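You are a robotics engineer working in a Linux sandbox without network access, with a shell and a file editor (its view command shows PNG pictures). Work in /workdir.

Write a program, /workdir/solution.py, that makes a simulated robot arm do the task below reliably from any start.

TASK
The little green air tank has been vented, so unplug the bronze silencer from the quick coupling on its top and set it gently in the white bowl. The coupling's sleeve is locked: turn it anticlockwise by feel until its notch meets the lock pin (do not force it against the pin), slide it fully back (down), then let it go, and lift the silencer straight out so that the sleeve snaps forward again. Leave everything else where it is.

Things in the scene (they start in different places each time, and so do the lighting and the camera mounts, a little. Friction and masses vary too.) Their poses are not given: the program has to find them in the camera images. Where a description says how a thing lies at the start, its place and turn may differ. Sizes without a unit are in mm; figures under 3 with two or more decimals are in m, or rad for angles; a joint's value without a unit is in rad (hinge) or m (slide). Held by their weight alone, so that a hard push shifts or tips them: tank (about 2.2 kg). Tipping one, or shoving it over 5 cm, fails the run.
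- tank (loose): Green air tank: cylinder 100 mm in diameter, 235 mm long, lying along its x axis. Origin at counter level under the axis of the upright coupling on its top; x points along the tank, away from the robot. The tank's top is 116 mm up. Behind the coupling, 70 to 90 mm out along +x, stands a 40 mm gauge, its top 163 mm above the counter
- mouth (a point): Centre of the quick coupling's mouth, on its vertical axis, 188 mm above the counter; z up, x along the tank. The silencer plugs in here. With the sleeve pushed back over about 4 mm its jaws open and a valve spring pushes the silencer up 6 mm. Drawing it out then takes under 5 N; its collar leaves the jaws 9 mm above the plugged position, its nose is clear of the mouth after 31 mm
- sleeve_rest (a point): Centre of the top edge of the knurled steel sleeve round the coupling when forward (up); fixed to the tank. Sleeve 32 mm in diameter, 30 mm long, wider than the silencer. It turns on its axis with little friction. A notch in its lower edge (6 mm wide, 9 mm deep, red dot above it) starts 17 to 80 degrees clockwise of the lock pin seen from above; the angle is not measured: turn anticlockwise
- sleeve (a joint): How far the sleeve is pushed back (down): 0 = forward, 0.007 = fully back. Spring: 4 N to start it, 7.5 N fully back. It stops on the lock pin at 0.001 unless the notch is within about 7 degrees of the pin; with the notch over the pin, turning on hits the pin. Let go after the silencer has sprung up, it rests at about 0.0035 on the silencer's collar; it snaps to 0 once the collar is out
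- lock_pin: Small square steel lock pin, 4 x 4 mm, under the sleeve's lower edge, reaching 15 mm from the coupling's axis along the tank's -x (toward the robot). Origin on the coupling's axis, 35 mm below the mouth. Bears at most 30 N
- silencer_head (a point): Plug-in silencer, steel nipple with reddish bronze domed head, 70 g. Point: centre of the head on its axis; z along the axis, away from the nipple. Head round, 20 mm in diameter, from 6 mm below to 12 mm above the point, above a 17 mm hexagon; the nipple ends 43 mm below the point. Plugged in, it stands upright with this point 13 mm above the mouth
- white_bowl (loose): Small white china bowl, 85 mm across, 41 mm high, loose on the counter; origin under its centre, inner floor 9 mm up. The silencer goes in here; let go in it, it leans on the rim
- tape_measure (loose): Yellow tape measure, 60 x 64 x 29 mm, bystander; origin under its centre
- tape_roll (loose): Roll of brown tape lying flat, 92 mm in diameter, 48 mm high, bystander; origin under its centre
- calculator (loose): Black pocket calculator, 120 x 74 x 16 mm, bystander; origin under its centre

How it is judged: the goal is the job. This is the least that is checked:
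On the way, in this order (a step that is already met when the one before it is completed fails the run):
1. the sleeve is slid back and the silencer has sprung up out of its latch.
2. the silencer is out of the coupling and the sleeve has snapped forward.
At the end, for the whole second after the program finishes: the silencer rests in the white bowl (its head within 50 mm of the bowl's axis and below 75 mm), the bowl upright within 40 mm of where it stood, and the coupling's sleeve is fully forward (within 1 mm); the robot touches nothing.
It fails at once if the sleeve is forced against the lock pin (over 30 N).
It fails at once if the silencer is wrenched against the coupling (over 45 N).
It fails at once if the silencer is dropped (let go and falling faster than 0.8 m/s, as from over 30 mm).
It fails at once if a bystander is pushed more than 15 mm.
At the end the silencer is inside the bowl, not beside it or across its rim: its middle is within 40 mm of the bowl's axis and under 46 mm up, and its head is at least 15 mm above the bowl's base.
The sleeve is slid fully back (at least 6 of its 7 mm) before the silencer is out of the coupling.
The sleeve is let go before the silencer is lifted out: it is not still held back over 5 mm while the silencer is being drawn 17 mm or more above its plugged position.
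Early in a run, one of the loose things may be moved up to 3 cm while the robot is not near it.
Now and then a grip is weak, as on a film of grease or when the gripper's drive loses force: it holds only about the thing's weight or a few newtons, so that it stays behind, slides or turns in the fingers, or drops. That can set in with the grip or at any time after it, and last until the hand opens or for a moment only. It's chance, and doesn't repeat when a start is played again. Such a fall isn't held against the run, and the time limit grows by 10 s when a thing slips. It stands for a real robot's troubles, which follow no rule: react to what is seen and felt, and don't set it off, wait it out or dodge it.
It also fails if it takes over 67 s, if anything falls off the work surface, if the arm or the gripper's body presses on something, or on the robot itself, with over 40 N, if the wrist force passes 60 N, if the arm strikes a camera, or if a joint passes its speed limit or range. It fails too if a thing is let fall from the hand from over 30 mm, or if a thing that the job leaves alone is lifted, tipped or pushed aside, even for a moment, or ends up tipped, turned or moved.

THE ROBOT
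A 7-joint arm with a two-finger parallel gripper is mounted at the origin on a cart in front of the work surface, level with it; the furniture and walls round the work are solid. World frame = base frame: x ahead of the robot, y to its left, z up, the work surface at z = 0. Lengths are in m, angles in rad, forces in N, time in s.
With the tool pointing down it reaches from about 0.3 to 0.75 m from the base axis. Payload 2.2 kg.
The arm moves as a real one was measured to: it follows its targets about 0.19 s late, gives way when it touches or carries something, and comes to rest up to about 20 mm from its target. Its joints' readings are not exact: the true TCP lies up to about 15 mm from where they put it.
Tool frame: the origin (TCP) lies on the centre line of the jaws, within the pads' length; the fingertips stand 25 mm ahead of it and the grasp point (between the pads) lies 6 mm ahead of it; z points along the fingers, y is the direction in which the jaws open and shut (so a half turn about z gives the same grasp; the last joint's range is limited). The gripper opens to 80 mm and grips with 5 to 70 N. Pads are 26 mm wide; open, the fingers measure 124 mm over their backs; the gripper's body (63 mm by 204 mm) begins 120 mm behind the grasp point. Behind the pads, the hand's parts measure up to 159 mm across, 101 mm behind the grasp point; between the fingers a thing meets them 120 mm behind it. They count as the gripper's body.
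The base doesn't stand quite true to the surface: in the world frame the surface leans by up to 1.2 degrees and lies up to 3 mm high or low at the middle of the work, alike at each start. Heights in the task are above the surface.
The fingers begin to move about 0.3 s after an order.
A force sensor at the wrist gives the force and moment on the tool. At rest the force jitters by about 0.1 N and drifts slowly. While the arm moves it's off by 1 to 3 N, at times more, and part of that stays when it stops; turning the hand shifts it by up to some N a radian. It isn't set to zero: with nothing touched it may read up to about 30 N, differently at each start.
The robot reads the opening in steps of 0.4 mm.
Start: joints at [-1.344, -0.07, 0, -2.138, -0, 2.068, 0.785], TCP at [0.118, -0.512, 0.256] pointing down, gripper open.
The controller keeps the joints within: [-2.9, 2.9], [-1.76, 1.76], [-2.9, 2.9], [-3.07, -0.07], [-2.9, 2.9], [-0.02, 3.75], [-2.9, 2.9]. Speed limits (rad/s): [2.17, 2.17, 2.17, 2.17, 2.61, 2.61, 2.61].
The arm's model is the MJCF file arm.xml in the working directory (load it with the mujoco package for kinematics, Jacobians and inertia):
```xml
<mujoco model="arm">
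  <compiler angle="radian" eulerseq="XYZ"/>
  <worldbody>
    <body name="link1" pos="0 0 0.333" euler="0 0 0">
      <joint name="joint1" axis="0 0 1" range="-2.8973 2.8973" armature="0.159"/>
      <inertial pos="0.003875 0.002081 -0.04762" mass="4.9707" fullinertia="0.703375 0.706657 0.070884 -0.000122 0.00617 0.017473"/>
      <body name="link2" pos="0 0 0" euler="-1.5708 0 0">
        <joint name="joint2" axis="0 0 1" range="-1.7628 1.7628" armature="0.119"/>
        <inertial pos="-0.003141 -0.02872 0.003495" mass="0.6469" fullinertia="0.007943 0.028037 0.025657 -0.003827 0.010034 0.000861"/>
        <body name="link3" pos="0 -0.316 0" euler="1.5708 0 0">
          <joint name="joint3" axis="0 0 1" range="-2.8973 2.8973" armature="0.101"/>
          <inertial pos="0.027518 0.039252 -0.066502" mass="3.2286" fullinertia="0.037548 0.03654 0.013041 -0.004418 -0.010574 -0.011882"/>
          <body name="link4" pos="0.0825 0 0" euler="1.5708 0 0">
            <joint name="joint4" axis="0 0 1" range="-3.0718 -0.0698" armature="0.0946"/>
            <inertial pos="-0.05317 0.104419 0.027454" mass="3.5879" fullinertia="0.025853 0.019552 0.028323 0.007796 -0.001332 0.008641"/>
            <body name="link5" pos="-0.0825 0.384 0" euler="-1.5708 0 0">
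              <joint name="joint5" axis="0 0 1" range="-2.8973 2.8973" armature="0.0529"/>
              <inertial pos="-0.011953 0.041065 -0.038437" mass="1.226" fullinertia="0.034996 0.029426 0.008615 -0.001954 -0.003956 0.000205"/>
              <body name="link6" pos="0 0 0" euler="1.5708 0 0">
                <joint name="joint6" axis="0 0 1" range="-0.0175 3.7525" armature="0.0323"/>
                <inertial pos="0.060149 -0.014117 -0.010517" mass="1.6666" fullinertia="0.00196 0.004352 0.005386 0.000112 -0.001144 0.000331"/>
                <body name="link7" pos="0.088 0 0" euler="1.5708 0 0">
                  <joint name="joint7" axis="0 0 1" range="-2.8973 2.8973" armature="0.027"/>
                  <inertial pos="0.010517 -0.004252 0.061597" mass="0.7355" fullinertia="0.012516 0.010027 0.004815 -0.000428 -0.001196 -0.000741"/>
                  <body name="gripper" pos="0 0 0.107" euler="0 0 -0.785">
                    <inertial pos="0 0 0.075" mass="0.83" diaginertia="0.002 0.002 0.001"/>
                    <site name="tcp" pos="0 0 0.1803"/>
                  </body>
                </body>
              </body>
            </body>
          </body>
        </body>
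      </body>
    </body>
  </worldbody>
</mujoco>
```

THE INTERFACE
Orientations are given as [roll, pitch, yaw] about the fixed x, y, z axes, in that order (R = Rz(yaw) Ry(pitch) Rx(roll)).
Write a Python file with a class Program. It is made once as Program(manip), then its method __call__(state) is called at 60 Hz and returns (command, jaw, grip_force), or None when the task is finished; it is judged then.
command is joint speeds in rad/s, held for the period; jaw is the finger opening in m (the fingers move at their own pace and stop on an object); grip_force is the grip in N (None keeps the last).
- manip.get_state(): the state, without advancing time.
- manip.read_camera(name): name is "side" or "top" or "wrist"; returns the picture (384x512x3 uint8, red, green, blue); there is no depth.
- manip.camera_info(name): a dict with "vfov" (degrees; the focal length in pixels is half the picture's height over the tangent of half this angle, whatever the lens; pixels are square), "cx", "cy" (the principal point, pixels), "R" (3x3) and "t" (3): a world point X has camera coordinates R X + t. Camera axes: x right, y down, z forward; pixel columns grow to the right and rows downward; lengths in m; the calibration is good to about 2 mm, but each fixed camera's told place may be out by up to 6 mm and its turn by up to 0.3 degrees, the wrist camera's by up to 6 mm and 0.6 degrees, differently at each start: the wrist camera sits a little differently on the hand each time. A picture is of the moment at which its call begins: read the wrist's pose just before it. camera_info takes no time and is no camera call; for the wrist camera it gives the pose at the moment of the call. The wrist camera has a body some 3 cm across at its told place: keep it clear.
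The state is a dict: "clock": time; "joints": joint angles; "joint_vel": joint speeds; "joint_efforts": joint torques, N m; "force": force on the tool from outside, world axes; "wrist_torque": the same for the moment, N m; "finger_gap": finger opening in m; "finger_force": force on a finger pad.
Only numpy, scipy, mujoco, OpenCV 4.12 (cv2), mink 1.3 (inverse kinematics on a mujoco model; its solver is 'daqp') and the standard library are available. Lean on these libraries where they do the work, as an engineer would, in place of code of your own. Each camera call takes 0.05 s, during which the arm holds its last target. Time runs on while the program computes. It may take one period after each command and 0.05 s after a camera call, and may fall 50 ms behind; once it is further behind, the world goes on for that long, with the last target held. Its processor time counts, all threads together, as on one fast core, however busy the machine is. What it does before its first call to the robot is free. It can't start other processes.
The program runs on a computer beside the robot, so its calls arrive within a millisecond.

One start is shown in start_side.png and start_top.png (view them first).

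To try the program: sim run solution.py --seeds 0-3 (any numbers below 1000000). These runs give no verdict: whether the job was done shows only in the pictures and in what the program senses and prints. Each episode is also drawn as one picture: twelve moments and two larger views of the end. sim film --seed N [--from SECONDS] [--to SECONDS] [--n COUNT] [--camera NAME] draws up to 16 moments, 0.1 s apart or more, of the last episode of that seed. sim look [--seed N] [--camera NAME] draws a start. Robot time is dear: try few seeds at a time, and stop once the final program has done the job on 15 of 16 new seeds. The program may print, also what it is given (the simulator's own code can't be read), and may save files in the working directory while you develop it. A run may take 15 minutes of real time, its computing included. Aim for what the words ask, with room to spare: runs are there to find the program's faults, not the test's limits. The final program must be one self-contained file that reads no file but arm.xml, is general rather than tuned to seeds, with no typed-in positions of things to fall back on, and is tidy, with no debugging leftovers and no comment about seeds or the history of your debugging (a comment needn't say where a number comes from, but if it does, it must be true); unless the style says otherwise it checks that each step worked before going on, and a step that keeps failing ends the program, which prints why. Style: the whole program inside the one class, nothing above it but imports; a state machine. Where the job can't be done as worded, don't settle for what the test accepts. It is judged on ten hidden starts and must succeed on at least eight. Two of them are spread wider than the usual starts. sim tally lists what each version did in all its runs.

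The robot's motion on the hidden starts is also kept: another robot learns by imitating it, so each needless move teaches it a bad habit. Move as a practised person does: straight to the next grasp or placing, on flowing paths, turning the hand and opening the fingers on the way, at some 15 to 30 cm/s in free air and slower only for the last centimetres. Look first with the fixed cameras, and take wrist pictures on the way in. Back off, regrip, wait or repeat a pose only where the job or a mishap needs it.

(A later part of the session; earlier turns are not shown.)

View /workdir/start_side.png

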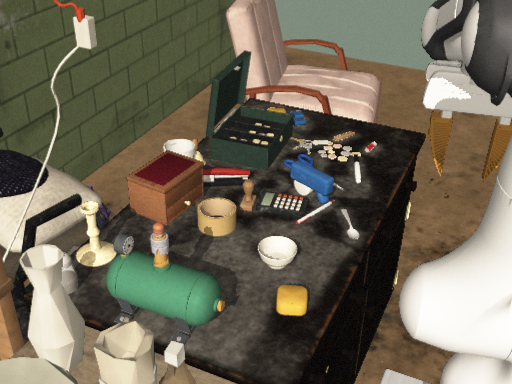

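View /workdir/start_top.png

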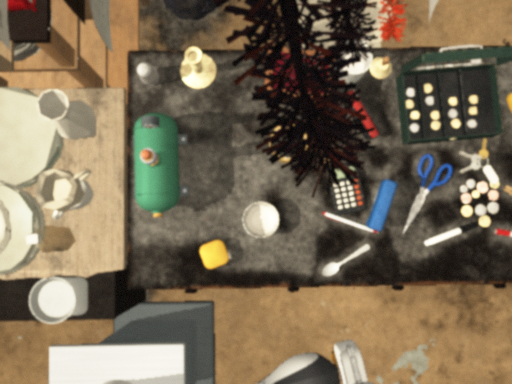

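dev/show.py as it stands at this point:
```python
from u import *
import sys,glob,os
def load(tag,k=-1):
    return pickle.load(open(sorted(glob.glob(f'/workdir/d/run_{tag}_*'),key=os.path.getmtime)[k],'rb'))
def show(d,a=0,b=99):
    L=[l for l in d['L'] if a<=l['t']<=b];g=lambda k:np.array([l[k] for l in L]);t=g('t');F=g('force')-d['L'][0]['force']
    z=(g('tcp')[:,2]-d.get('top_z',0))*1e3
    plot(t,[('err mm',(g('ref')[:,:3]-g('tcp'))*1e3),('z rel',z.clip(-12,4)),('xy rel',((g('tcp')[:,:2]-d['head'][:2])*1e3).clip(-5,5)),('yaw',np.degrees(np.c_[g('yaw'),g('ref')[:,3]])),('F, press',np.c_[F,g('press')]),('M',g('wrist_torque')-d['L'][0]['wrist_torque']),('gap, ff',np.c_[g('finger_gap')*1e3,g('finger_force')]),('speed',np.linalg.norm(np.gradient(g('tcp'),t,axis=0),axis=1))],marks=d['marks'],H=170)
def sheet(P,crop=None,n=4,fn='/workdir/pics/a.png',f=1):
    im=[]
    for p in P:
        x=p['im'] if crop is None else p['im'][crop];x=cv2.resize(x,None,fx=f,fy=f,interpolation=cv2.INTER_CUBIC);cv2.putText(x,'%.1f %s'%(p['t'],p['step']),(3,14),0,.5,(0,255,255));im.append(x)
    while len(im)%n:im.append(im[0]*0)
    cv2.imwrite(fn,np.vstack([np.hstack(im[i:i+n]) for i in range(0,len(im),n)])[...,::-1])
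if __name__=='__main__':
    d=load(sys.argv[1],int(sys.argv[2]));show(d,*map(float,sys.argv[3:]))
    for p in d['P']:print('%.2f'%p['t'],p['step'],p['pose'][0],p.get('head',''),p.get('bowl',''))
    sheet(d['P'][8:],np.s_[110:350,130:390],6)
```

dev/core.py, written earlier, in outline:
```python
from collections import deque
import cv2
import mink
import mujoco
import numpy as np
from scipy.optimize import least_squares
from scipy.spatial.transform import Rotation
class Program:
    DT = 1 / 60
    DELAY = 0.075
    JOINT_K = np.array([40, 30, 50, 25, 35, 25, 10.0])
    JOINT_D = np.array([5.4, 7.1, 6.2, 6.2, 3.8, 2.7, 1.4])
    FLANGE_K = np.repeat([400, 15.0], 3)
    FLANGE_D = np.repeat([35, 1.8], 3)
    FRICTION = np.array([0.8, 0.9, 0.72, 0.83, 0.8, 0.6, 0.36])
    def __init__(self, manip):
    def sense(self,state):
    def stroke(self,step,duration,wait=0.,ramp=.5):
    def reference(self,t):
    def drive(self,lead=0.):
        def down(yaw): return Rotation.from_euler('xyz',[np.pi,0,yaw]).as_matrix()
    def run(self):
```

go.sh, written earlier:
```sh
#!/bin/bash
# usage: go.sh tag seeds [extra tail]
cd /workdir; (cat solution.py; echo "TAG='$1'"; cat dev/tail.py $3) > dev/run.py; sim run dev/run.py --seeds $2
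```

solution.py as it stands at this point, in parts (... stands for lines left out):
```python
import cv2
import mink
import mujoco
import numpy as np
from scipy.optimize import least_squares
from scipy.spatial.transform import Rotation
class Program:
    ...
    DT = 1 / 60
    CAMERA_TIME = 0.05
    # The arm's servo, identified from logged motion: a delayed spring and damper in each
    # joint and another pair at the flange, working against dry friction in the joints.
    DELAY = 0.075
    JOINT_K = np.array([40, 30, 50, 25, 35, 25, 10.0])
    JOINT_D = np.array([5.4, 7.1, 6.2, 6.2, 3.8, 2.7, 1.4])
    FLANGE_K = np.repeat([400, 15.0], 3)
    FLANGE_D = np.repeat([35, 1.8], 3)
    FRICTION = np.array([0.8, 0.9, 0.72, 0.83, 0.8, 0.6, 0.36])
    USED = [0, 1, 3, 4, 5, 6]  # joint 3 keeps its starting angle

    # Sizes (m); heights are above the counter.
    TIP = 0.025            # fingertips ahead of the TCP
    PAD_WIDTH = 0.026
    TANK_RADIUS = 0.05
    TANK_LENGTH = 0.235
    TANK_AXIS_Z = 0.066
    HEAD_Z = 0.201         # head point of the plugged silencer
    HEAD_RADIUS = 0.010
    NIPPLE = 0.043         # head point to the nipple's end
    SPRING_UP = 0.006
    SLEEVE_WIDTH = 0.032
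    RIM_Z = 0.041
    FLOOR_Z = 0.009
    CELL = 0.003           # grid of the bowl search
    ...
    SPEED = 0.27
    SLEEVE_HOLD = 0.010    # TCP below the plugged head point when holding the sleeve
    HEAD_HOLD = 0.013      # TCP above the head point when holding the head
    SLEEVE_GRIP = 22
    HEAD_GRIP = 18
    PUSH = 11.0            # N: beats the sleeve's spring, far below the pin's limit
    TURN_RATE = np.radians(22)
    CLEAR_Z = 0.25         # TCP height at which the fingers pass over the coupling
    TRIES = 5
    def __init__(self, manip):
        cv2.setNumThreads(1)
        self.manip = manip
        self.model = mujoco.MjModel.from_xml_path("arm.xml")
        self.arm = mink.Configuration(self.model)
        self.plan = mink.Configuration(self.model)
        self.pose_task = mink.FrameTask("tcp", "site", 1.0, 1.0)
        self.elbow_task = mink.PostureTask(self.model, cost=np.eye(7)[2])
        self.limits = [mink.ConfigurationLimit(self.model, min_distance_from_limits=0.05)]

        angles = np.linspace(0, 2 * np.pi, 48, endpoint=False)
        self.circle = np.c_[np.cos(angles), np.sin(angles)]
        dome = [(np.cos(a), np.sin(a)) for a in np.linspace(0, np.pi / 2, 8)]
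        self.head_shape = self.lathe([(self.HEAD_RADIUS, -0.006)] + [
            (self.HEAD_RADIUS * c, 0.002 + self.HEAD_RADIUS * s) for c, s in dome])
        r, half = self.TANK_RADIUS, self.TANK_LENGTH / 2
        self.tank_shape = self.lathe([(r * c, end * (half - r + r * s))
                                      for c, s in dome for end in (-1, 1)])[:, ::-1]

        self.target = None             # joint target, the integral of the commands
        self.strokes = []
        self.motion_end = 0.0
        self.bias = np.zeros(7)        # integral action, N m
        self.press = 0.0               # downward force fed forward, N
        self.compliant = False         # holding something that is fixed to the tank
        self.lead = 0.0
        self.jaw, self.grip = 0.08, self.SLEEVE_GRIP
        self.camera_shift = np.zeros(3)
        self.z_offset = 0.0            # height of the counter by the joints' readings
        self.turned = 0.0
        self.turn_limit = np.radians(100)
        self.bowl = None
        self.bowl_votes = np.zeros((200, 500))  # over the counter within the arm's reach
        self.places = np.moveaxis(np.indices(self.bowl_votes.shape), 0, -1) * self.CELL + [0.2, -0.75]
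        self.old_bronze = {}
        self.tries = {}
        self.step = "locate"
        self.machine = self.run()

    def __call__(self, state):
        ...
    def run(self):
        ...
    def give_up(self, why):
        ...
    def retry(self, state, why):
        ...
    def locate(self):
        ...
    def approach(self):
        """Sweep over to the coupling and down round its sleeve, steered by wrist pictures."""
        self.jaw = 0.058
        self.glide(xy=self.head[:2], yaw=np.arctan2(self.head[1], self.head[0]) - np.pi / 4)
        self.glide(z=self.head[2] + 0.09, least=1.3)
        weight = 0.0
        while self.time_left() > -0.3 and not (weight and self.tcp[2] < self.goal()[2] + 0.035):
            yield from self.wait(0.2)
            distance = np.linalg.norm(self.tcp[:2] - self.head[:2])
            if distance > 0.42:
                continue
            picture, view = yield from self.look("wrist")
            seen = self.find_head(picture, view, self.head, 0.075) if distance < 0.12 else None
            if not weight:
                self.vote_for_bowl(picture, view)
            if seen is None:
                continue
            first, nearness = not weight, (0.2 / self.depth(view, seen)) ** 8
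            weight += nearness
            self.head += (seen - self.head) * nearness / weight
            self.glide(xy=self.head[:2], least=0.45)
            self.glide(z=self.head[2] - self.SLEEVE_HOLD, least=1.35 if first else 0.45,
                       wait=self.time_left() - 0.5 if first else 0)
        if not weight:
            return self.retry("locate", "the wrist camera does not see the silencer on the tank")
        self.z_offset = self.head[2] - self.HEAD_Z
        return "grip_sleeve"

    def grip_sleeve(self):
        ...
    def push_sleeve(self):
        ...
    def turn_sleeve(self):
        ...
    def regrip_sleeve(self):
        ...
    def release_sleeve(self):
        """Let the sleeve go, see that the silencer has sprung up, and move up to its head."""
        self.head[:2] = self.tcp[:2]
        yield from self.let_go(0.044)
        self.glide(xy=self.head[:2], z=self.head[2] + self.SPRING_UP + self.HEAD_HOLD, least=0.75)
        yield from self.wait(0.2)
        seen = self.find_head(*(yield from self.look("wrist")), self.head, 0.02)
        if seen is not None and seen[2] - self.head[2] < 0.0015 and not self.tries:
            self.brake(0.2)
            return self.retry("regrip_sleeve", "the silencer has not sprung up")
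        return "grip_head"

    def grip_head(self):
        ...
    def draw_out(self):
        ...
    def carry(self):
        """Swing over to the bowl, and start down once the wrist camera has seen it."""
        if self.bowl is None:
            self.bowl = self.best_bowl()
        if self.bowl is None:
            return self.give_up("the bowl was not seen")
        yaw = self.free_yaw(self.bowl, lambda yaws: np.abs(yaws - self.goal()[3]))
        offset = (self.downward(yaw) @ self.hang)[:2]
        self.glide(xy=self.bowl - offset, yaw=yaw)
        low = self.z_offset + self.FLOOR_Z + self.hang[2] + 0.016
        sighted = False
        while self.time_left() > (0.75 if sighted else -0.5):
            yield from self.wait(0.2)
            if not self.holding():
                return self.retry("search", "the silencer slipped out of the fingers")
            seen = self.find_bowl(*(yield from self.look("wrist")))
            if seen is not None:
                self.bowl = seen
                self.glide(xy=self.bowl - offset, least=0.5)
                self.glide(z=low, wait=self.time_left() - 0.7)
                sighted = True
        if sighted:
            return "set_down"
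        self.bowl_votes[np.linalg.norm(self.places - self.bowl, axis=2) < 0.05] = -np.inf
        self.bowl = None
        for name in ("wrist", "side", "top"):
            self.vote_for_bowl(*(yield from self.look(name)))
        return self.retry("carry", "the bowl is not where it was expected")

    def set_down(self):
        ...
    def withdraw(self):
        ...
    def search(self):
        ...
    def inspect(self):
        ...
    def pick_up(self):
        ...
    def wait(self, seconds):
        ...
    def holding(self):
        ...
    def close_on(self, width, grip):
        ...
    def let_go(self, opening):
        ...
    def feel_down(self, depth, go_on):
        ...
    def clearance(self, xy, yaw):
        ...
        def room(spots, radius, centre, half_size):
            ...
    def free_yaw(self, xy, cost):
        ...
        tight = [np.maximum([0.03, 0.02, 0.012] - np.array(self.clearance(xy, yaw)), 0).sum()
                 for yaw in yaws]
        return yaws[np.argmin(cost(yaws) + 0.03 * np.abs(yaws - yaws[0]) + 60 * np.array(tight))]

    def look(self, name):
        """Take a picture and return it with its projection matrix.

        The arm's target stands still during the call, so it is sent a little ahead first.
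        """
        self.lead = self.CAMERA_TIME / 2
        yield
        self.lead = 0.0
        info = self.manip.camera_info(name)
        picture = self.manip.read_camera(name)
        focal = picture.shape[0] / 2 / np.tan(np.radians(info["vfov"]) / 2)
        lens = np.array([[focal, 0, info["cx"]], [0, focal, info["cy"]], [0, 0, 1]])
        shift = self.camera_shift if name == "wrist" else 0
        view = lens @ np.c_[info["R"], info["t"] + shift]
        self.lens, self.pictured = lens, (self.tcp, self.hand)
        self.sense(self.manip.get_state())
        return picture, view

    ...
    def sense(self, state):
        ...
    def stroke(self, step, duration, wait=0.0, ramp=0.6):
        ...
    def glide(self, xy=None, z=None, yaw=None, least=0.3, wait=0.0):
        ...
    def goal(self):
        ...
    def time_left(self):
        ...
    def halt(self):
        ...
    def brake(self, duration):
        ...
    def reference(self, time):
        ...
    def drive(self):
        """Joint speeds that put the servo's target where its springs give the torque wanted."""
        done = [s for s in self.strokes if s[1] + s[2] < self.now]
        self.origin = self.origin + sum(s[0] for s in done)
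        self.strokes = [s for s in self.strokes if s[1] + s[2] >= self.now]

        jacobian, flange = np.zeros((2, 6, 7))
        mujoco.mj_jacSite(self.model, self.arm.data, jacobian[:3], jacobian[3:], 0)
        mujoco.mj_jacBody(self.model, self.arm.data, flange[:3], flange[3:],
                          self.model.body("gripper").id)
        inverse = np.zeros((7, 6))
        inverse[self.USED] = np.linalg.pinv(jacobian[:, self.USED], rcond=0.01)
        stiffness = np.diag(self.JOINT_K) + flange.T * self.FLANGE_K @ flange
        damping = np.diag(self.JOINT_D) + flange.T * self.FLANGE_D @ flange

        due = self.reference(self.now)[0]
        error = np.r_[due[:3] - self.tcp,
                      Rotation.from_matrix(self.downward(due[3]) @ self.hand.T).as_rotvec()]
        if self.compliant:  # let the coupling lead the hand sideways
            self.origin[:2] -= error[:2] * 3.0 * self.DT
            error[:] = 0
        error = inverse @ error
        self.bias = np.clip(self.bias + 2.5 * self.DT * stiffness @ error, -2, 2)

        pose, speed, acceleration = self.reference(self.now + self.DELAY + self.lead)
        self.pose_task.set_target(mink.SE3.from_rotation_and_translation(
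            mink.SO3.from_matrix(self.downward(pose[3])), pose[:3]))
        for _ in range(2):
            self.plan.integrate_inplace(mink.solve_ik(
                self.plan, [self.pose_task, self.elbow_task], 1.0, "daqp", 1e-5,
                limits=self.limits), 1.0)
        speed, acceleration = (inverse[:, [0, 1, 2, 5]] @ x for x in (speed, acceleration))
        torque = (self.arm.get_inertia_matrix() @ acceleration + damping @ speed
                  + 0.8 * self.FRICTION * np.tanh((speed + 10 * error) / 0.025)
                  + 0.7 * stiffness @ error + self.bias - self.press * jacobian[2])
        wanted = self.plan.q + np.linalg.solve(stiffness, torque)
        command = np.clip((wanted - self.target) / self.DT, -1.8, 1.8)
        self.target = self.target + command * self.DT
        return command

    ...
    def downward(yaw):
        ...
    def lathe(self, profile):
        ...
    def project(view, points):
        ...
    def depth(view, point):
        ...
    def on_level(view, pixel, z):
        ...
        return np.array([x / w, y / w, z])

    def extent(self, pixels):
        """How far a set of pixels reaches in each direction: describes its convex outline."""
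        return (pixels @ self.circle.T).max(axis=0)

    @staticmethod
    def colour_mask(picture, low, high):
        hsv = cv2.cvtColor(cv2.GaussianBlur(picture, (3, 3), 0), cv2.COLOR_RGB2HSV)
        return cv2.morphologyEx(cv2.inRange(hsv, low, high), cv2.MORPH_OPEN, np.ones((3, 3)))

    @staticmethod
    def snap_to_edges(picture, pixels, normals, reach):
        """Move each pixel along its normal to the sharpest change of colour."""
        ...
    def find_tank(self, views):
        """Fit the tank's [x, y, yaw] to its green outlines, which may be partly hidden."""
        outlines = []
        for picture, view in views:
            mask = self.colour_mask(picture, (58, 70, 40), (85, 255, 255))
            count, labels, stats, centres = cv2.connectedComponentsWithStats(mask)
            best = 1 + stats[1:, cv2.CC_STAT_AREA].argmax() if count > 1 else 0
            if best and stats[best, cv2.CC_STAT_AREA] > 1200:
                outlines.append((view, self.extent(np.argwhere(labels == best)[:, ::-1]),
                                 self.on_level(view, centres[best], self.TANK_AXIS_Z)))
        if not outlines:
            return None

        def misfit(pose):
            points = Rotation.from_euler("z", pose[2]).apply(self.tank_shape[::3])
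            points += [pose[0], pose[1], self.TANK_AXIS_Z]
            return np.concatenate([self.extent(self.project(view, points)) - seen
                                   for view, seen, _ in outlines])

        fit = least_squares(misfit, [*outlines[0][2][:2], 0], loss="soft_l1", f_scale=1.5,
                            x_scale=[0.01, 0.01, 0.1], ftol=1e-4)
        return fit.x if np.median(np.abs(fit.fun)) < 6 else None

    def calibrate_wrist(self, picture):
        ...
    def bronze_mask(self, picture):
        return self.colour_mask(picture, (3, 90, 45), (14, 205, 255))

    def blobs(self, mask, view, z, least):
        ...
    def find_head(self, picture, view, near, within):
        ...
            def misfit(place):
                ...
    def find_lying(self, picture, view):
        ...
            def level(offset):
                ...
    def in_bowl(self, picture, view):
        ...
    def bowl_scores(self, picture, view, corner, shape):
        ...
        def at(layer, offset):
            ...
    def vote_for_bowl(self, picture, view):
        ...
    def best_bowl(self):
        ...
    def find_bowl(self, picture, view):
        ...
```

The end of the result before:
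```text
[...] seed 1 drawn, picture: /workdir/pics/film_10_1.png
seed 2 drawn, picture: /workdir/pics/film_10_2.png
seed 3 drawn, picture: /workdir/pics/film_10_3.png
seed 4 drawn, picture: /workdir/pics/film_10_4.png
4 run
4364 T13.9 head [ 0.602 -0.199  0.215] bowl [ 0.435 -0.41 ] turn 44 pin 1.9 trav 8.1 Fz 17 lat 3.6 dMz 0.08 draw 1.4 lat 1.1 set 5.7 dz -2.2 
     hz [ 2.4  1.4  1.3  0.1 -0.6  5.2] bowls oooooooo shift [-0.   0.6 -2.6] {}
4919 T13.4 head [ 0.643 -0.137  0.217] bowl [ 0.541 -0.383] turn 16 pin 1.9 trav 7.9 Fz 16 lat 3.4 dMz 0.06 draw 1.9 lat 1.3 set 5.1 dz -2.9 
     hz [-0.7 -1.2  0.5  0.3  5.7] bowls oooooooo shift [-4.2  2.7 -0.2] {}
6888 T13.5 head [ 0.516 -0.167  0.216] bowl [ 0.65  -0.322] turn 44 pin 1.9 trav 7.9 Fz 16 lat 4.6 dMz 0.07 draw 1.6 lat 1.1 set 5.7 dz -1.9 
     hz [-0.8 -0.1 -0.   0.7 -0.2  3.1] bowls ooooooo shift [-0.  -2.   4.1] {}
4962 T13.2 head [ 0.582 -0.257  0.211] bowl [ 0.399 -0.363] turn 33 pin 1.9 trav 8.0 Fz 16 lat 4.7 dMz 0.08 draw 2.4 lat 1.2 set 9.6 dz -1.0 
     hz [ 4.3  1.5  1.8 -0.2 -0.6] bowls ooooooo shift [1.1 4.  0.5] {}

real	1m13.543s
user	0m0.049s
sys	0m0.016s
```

```bash
cd /workdir; cat > dev/ends.py <<'E'
import cv2,sys,numpy as np
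ims=[]
for f in sys.argv[1:]:
    x=cv2.imread(f)[675:];x=cv2.resize(x,None,fx=.62,fy=.62,interpolation=cv2.INTER_AREA);cv2.putText(x,f.split('_')[-1][:-4],(5,40),0,.9,(255,255,0),2);ims.append(np.uint8(255*(x/255)**.7))
while len(ims)%2:ims.append(ims[0]*0)
cv2.imwrite('/workdir/pics/e.png',np.vstack([np.hstack(ims[i:i+2]) for i in range(0,len(ims),2)]))
E
python dev/ends.py pics/film_10_*; python dev/show.py b -1; python dev/show.py b -2 >/dev/null
```

View /workdir/pics/e.png

View /workdir/pics/p.png

```text
0.07 locate [ 0.1176 -0.5097  0.2515]  
0.13 locate [ 0.1176 -0.5097  0.2515]  
0.20 locate [ 0.1177 -0.51    0.2514]  
1.08 approach [ 0.2237 -0.4469  0.2769]  
1.35 approach [ 0.2861 -0.4112  0.2881]  
1.62 approach [ 0.3489 -0.3757  0.2918]  
1.88 approach [ 0.4117 -0.3402  0.2904]  
2.15 approach [ 0.4744 -0.3049  0.2909]  
2.42 approach [ 0.5362 -0.2695  0.2907] [ 0.5804 -0.2588  0.2157] 
2.70 approach [ 0.5783 -0.2501  0.2904] [ 0.5811 -0.2581  0.2129] 
2.98 approach [ 0.5815 -0.2579  0.2777] [ 0.581  -0.2583  0.2132] 
3.25 approach [ 0.5815 -0.258   0.2476] [ 0.5809 -0.2573  0.2112] 
3.52 approach [ 0.5822 -0.2583  0.2162] [ 0.5808 -0.2567  0.2108] 
7.40 release_sleeve [ 0.5833 -0.2577  0.1969] None 
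9.35 carry [ 0.5814 -0.2575  0.2871]  [ 0.4006 -0.3626]
9.62 carry [ 0.5545 -0.272   0.2938]  [ 0.3989 -0.3622]
9.88 carry [ 0.4974 -0.3101  0.2919]  [ 0.3974 -0.3622]
10.15 carry [ 0.4345 -0.3419  0.2903]  [ 0.3959 -0.3622]
10.42 carry [ 0.3986 -0.361   0.2526]  [ 0.3974 -0.3622]
10.68 carry [ 0.3941 -0.3611  0.1841]  [ 0.3994 -0.3632]
13.27 withdraw [ 0.4006 -0.365   0.17  ]  [ 0.3979 -0.3617]
```

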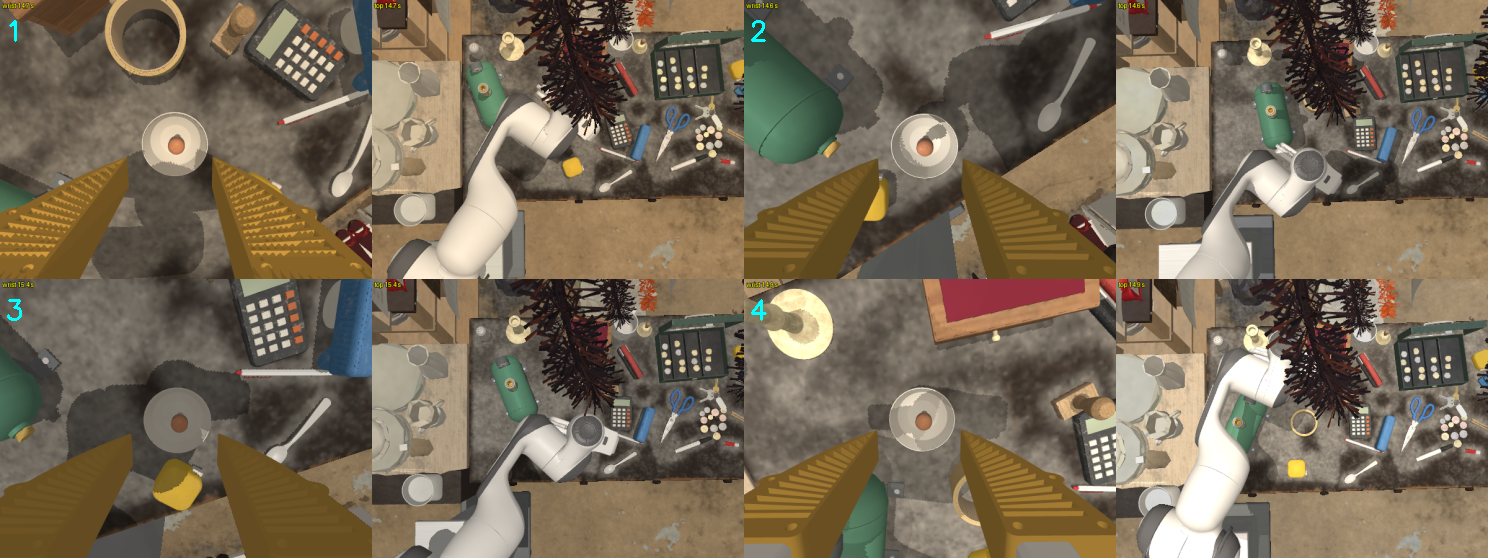

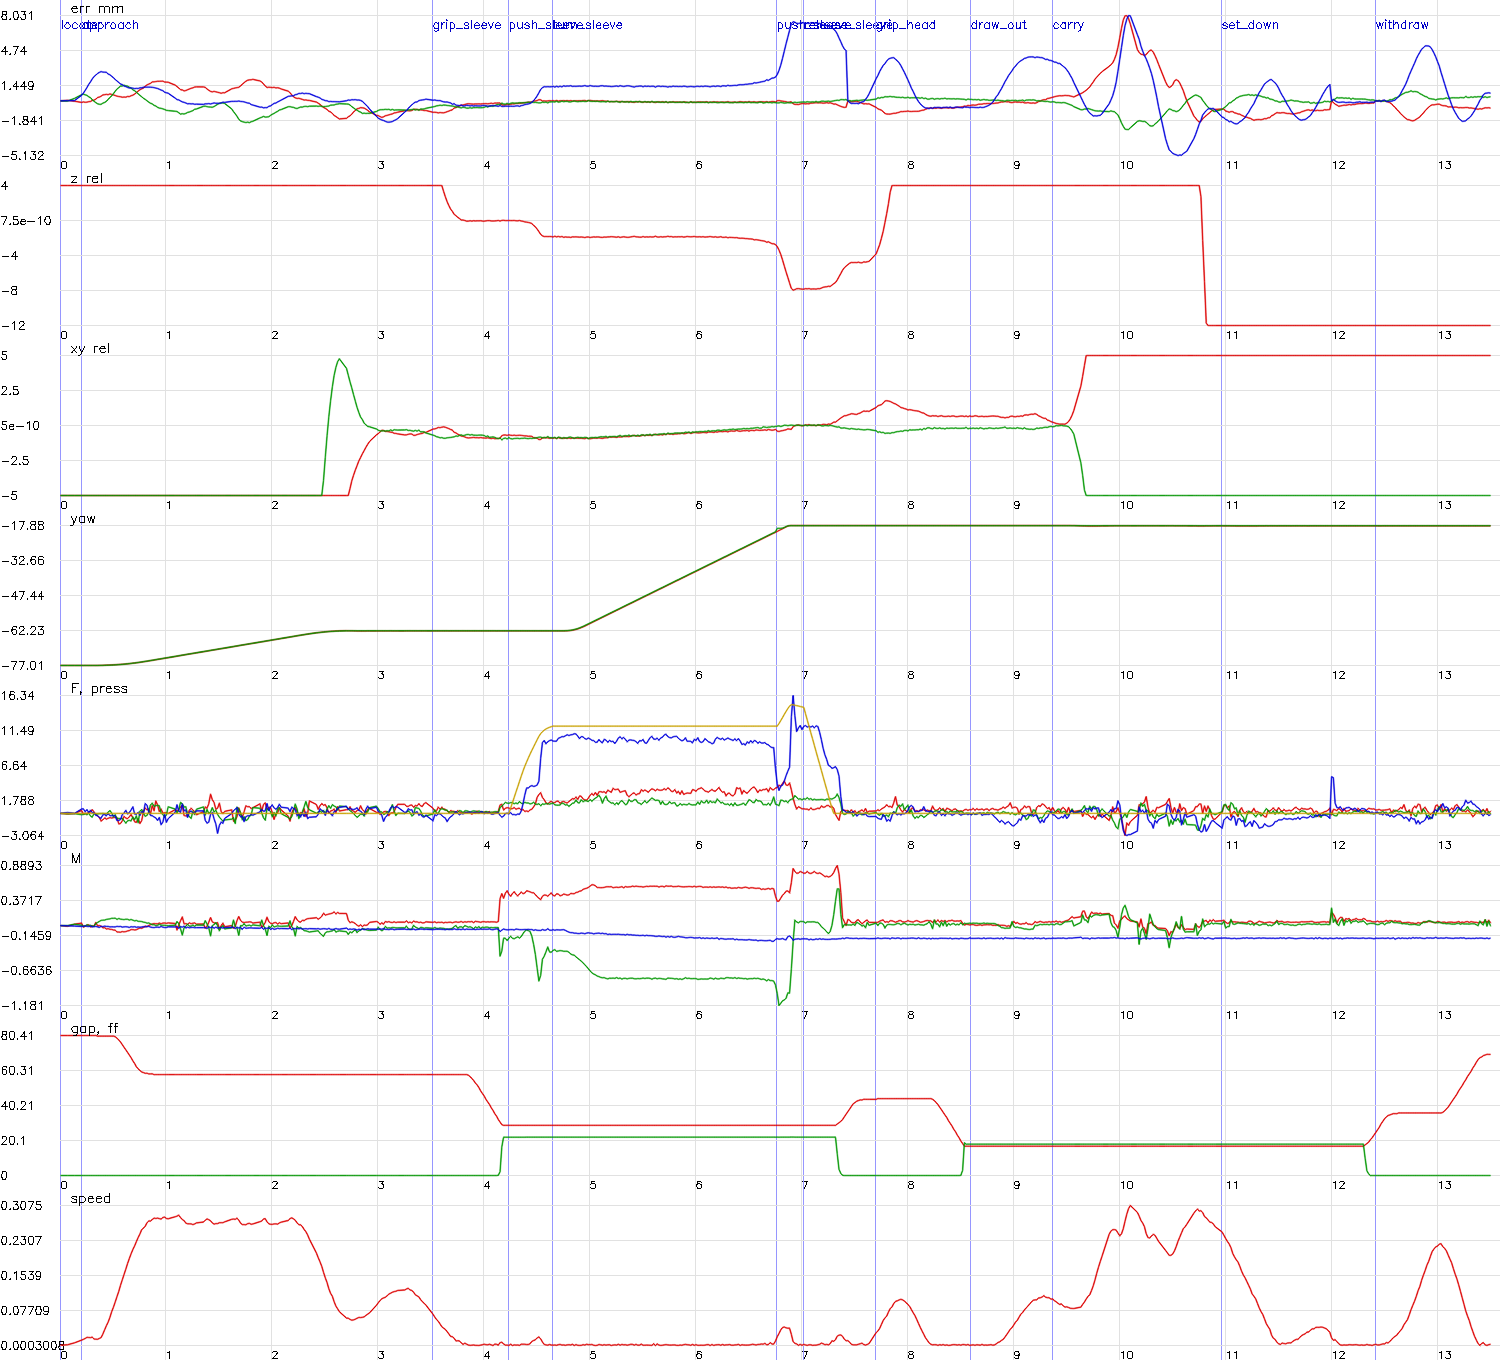

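```bash
cd /workdir; cat > dev/id3.py <<'E'
from show import *
from core import Program as P
from scipy.signal import savgol_filter
for f in sorted(glob.glob('/workdir/d/run_[ab]_*')):
    d=pickle.load(open(f,'rb'));L=d['L'];g=lambda k:np.array([l[k] for l in L])
    t=g('t');tq=g('clock');qt=L[0]['joints']+np.cumsum(g('cmd'),0)/60
    tt=np.c_[t+1e-7,t+1/60].ravel();QT=np.stack([qt-g('cmd')/60,qt],1).reshape(-1,7)
    T=np.arange(0,t[-1],1/60);I=lambda t0,Y,T:np.array([np.interp(T,t0,y) for y in Y.T]).T
    q=I(tq,g('joints'),T);qd=I(tq,g('joint_vel'),T);qdd=savgol_filter(qd,7,2,1,1/60,axis=0);e=I(tt,QT,T-3.5/60)-q
    free=np.interp(T,t,[l['step'] in('approach','carry','draw_out','withdraw','grip_head') for l in L])>.99
    r=[];Ma=[]
    for k in range(len(T)):
        fk(q[k]);J=np.zeros((6,7));mujoco.mj_jacBody(mm,dd,J[:3],J[3:],8);G=grav(q[k]);dd.qvel[:]=qd[k];mujoco.mj_forward(mm,dd);dd.qacc[:]=qdd[k];o=np.zeros(7);mujoco.mj_mulM(mm,dd,o,qdd[k])
        r.append((np.diag(P.JOINT_K)+J.T*P.FLANGE_K@J)@e[k]-(np.diag(P.JOINT_D)+J.T*P.FLANGE_D@J)@qd[k]-(dd.qfrc_bias-G));Ma.append(o)
    r=savgol_filter(np.array(r),7,2,axis=0);Ma=np.array(Ma);print(f[-8:])
    for j in(0,1,3,5):
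        m=free&(np.abs(qd[:,j])>.03);A=np.c_[Ma[:,j],np.sign(qd[:,j]),qd[:,j],np.ones(len(T))][m];x=np.linalg.lstsq(A,r[m,j],rcond=None)[0];print(j,x.round(2),(A@x-r[m,j]).std().round(2),end=' | ')
    print()
d=load('b',-1);sheet([p for p in d['P'] if p['step']=='release_sleeve']+[p for k in(-2,-3,-4) for p in load('b',k)['P'] if p['step']=='release_sleeve'],np.s_[190:330,190:310],4,f=4)
E
python dev/id3.py
```

View /workdir/pics/a.png

```text
0075.pkl
0 [ 1.06  0.9   1.08 -0.23] 0.2 | 1 [ 1.08  1.18  0.03 -1.05] 0.26 | 3 [1.08 0.82 0.94 0.71] 0.25 | 5 [ 0.66  0.62 -0.14  0.17] 0.05 | 
4364.pkl
0 [ 1.05  0.94  1.22 -0.24] 0.2 | 1 [ 1.07  1.4  -0.12 -1.04] 0.26 | 3 [1.12 0.81 0.39 0.67] 0.23 | 5 [ 0.82  0.62 -0.12  0.18] 0.04 | 
4919.pkl
0 [ 1.03  0.89  1.37 -0.25] 0.21 | 1 [ 1.05  1.42 -0.29 -1.04] 0.3 | 3 [1.13 0.84 0.37 0.63] 0.23 | 5 [ 0.75  0.61 -0.09  0.17] 0.05 | 
6888.pkl
0 [ 1.04  0.82  1.27 -0.22] 0.17 | 1 [ 1.08  1.36 -0.46 -1.  ] 0.32 | 3 [1.25 0.81 0.74 0.66] 0.28 | 5 [ 1.03  0.64 -0.26  0.2 ] 0.11 | 
4962.pkl
0 [ 1.07  0.79  1.45 -0.21] 0.21 | 1 [ 1.1   1.31  0.33 -1.07] 0.28 | 3 [ 1.08  0.91 -0.04  0.66] 0.23 | 5 [ 0.75  0.6  -0.07  0.18] 0.04 |
```

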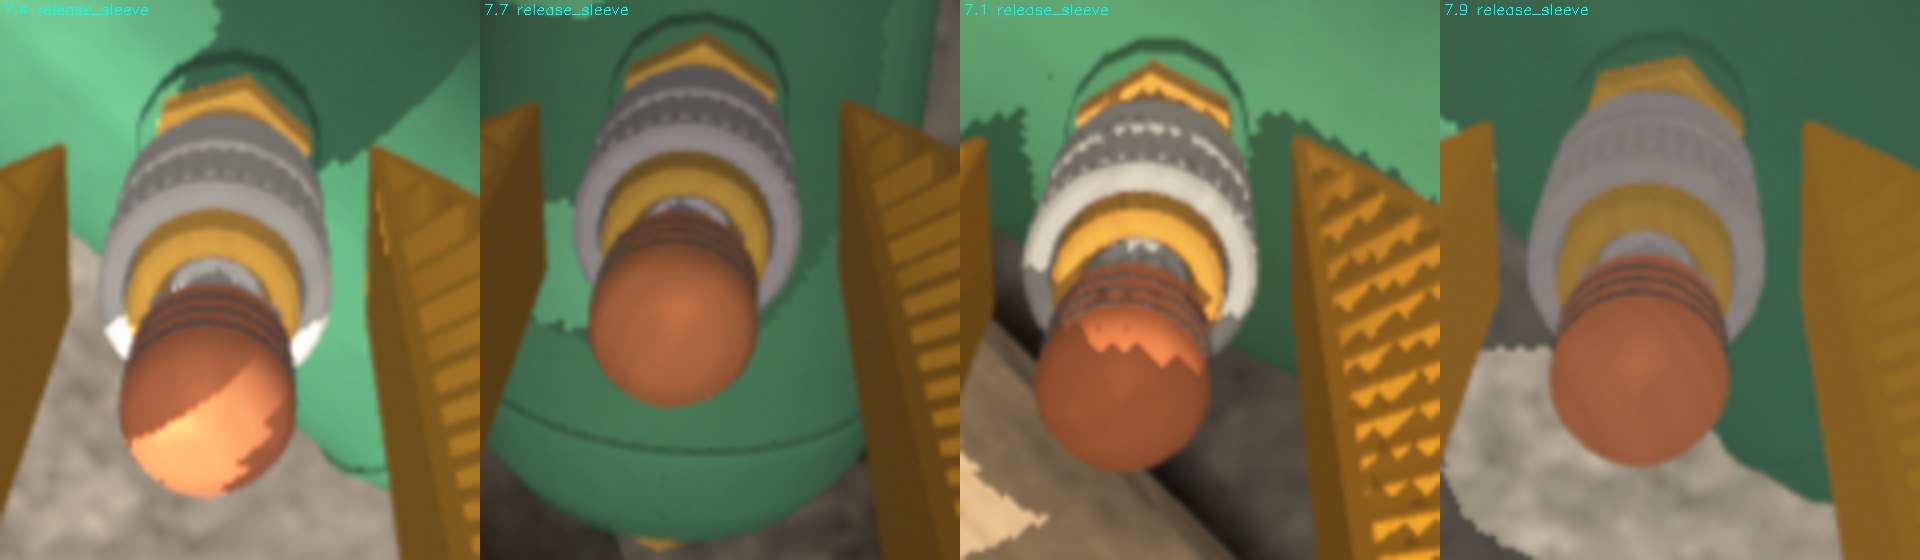

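```bash
cd /workdir; cat > dev/ed2.py <<'E'
s=open('solution.py').read()
def rep(a,b):
    global s
    assert s.count(a)==1,a
    s=s.replace(a,b)
rep("FRICTION = np.array([0.8, 0.9, 0.72, 0.83, 0.8, 0.6, 0.36])","FRICTION = np.array([0.87, 1.35, 0.72, 0.83, 0.8, 0.6, 0.36])\n    SAG = np.array([-0.23, -1.04, 0, 0.66, 0, 0.18, 0])  # torque that the servo lacks, N m")
rep("self.bias = np.zeros(7)    ","self.bias = self.SAG.copy()")
rep("(self.arm.get_inertia_matrix() @ acceleration","(1.08 * self.arm.get_inertia_matrix() @ acceleration")
rep("0.8 * self.FRICTION","0.85 * self.FRICTION")
rep("self.bias + 2.5 * self.DT * stiffness @ error, -2, 2)","self.bias + 2.0 * self.DT * stiffness @ error, -2.5, 2.5)")
rep('''        self.lead = self.CAMERA_TIME / 2
        yield
        self.lead = 0.0
''','''        for share in (1 / 6, 1 / 3, 1 / 2):
            self.lead = share * self.CAMERA_TIME
            yield
        self.lead = -self.CAMERA_TIME / 3
''')
rep("The arm's target stands still during the call, so it is sent a little ahead first.","The arm's target stands still during the call, so it is eased ahead before it and\n        catches up after it.")
rep("self.now + self.DELAY + self.lead)\n","self.now + self.DELAY + self.lead)\n        self.lead = min(0.0, self.lead + self.CAMERA_TIME / 6)\n")
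rep('''        return self.colour_mask(picture, (3, 90, 45), (14, 205, 255))
''','''        """The head's colour, or the paler yellowish one that it has where its red is clipped."""
        return self.colour_mask(picture, ((3, 90, 45), (14, 205, 255)), ((3, 95, 246), (19, 160, 255)))
''')
rep('''    def colour_mask(picture, low, high):
''','''    def colour_mask(picture, *ranges):
''')
rep('''        return cv2.morphologyEx(cv2.inRange(hsv, low, high), cv2.MORPH_OPEN, np.ones((3, 3)))''','''        mask = np.max([cv2.inRange(hsv, low, high) for low, high in ranges], axis=0)
        return cv2.morphologyEx(mask, cv2.MORPH_OPEN, np.ones((3, 3)))''')
rep("self.colour_mask(picture, (58, 70, 40), (85, 255, 255))","self.colour_mask(picture, ((58, 70, 40), (85, 255, 255)))")
rep('''            yield from self.wait(0.2)
            distance''','''            yield from self.wait(0.16)
            distance''')
rep('''            yield from self.wait(0.2)
            if not self.holding():
                return self.retry("search", "the silencer slipped out of the fingers")
            seen = self.find_bowl''','''            pause = self.now + (0.35 if sighted else 0.15)
            while self.now < pause:
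                yield
                if not self.holding():
                    return self.retry("search", "the silencer slipped out of the fingers")
            seen = self.find_bowl''')
rep("(0.75 if sighted else -0.5)","(1.1 if sighted else -0.5)")
open('solution.py','w').write(s)
E
python dev/ed2.py; cat > dev/re.py.txt <<'E'
E
rm dev/re.py.txt; cat > dev/replay.py <<'E'
from show import *
sys.path.insert(0,'/workdir')
from solution import Program
import time
S=Program(None)
for f in sorted(glob.glob('/workdir/d/run_*'),key=os.path.getmtime):
    d=pickle.load(open(f,'rb'));o=[]
    for p in d['P']:
        if 'near' in p:
            S.lens=p['lens'];r=S.find_head(p['im'],p['view'],p['near'],.075 if p['step']=='approach' else .02);o.append(p['step'][0]+(':None' if r is None else ':%.1f'%((r[2]-d['head'][2])*1e3)))
    print(f[-8:-4],*o)
E
python dev/replay.py
cat > dev/drop.py <<'E'

_Log = Program
class Program(_Log):
    when=None
    def __call__(s, st):
        r=super().__call__(st)
        if r is None: return r
        if s.when is None and s.step=='carry': s.when=s.now+DROP
        if s.when is not None and s.when<s.now<s.when+0.15: return r[0],0.03,r[2]
        return r
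E
(echo "DROP=0.35"; cat dev/drop.py) > dev/x.py; dev/go.sh c 5-6 dev/x.py
```

```text
0075 a:7.3 a:-0.7 a:-1.9 a:-0.1 a:-0.3 r:4.3
4364 a:2.4 a:1.4 a:1.3 a:0.1 a:-0.6 r:5.2
4919 a:None a:-0.7 a:-1.2 a:0.5 a:0.3 r:5.7
6888 a:None a:-0.8 a:-0.1 a:-0.0 a:0.7 a:-0.2 r:3.1
4962 a:4.3 a:1.5 a:1.8 a:-0.2 a:-0.6 r:None
seed 5: ran (25.88 s, 0.07 s of it while the program computed)
  peaks (forces smoothed over 0.04 s; joint_speed as a share of its limit): {'wrist_N': 12.39, 'joint_speed': 0.53}
  printed:
    10.4 s: the silencer slipped out of the fingers; going to 'search'
    locate@0.0 approach@0.3 grip_sleeve@4.0 push_sleeve@4.7 turn_sleeve@5.2 push_sleeve@6.8 release_sleeve@7.0 grip_head@7.7 draw_out@8.6 carry@9.3 search@10.4 inspect@12.3 pick_up@13.1 carry@19.5 set_down@20.4 withdraw@23.2 None@24.5 head [ 0.601 -0.131  0.216] turned 33
seed 6: ran (12.92 s)
  peaks (forces smoothed over 0.04 s; joint_speed as a share of its limit): {'wrist_N': 11.74, 'joint_speed': 0.35}
  printed:
    9.9 s: the silencer slipped out of the fingers; going to 'search'
    locate@0.0 approach@0.3 grip_sleeve@3.5 push_sleeve@4.3 turn_sleeve@4.8 push_sleeve@6.2 release_sleeve@6.4 grip_head@7.2 draw_out@8.0 carry@8.8 search@9.9 None@11.6 head [ 0.489 -0.204  0.216] turned 28
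seed 5 drawn, picture: /workdir/pics/film_12_5.png
seed 6 drawn, picture: /workdir/pics/film_12_6.png
2 run
```

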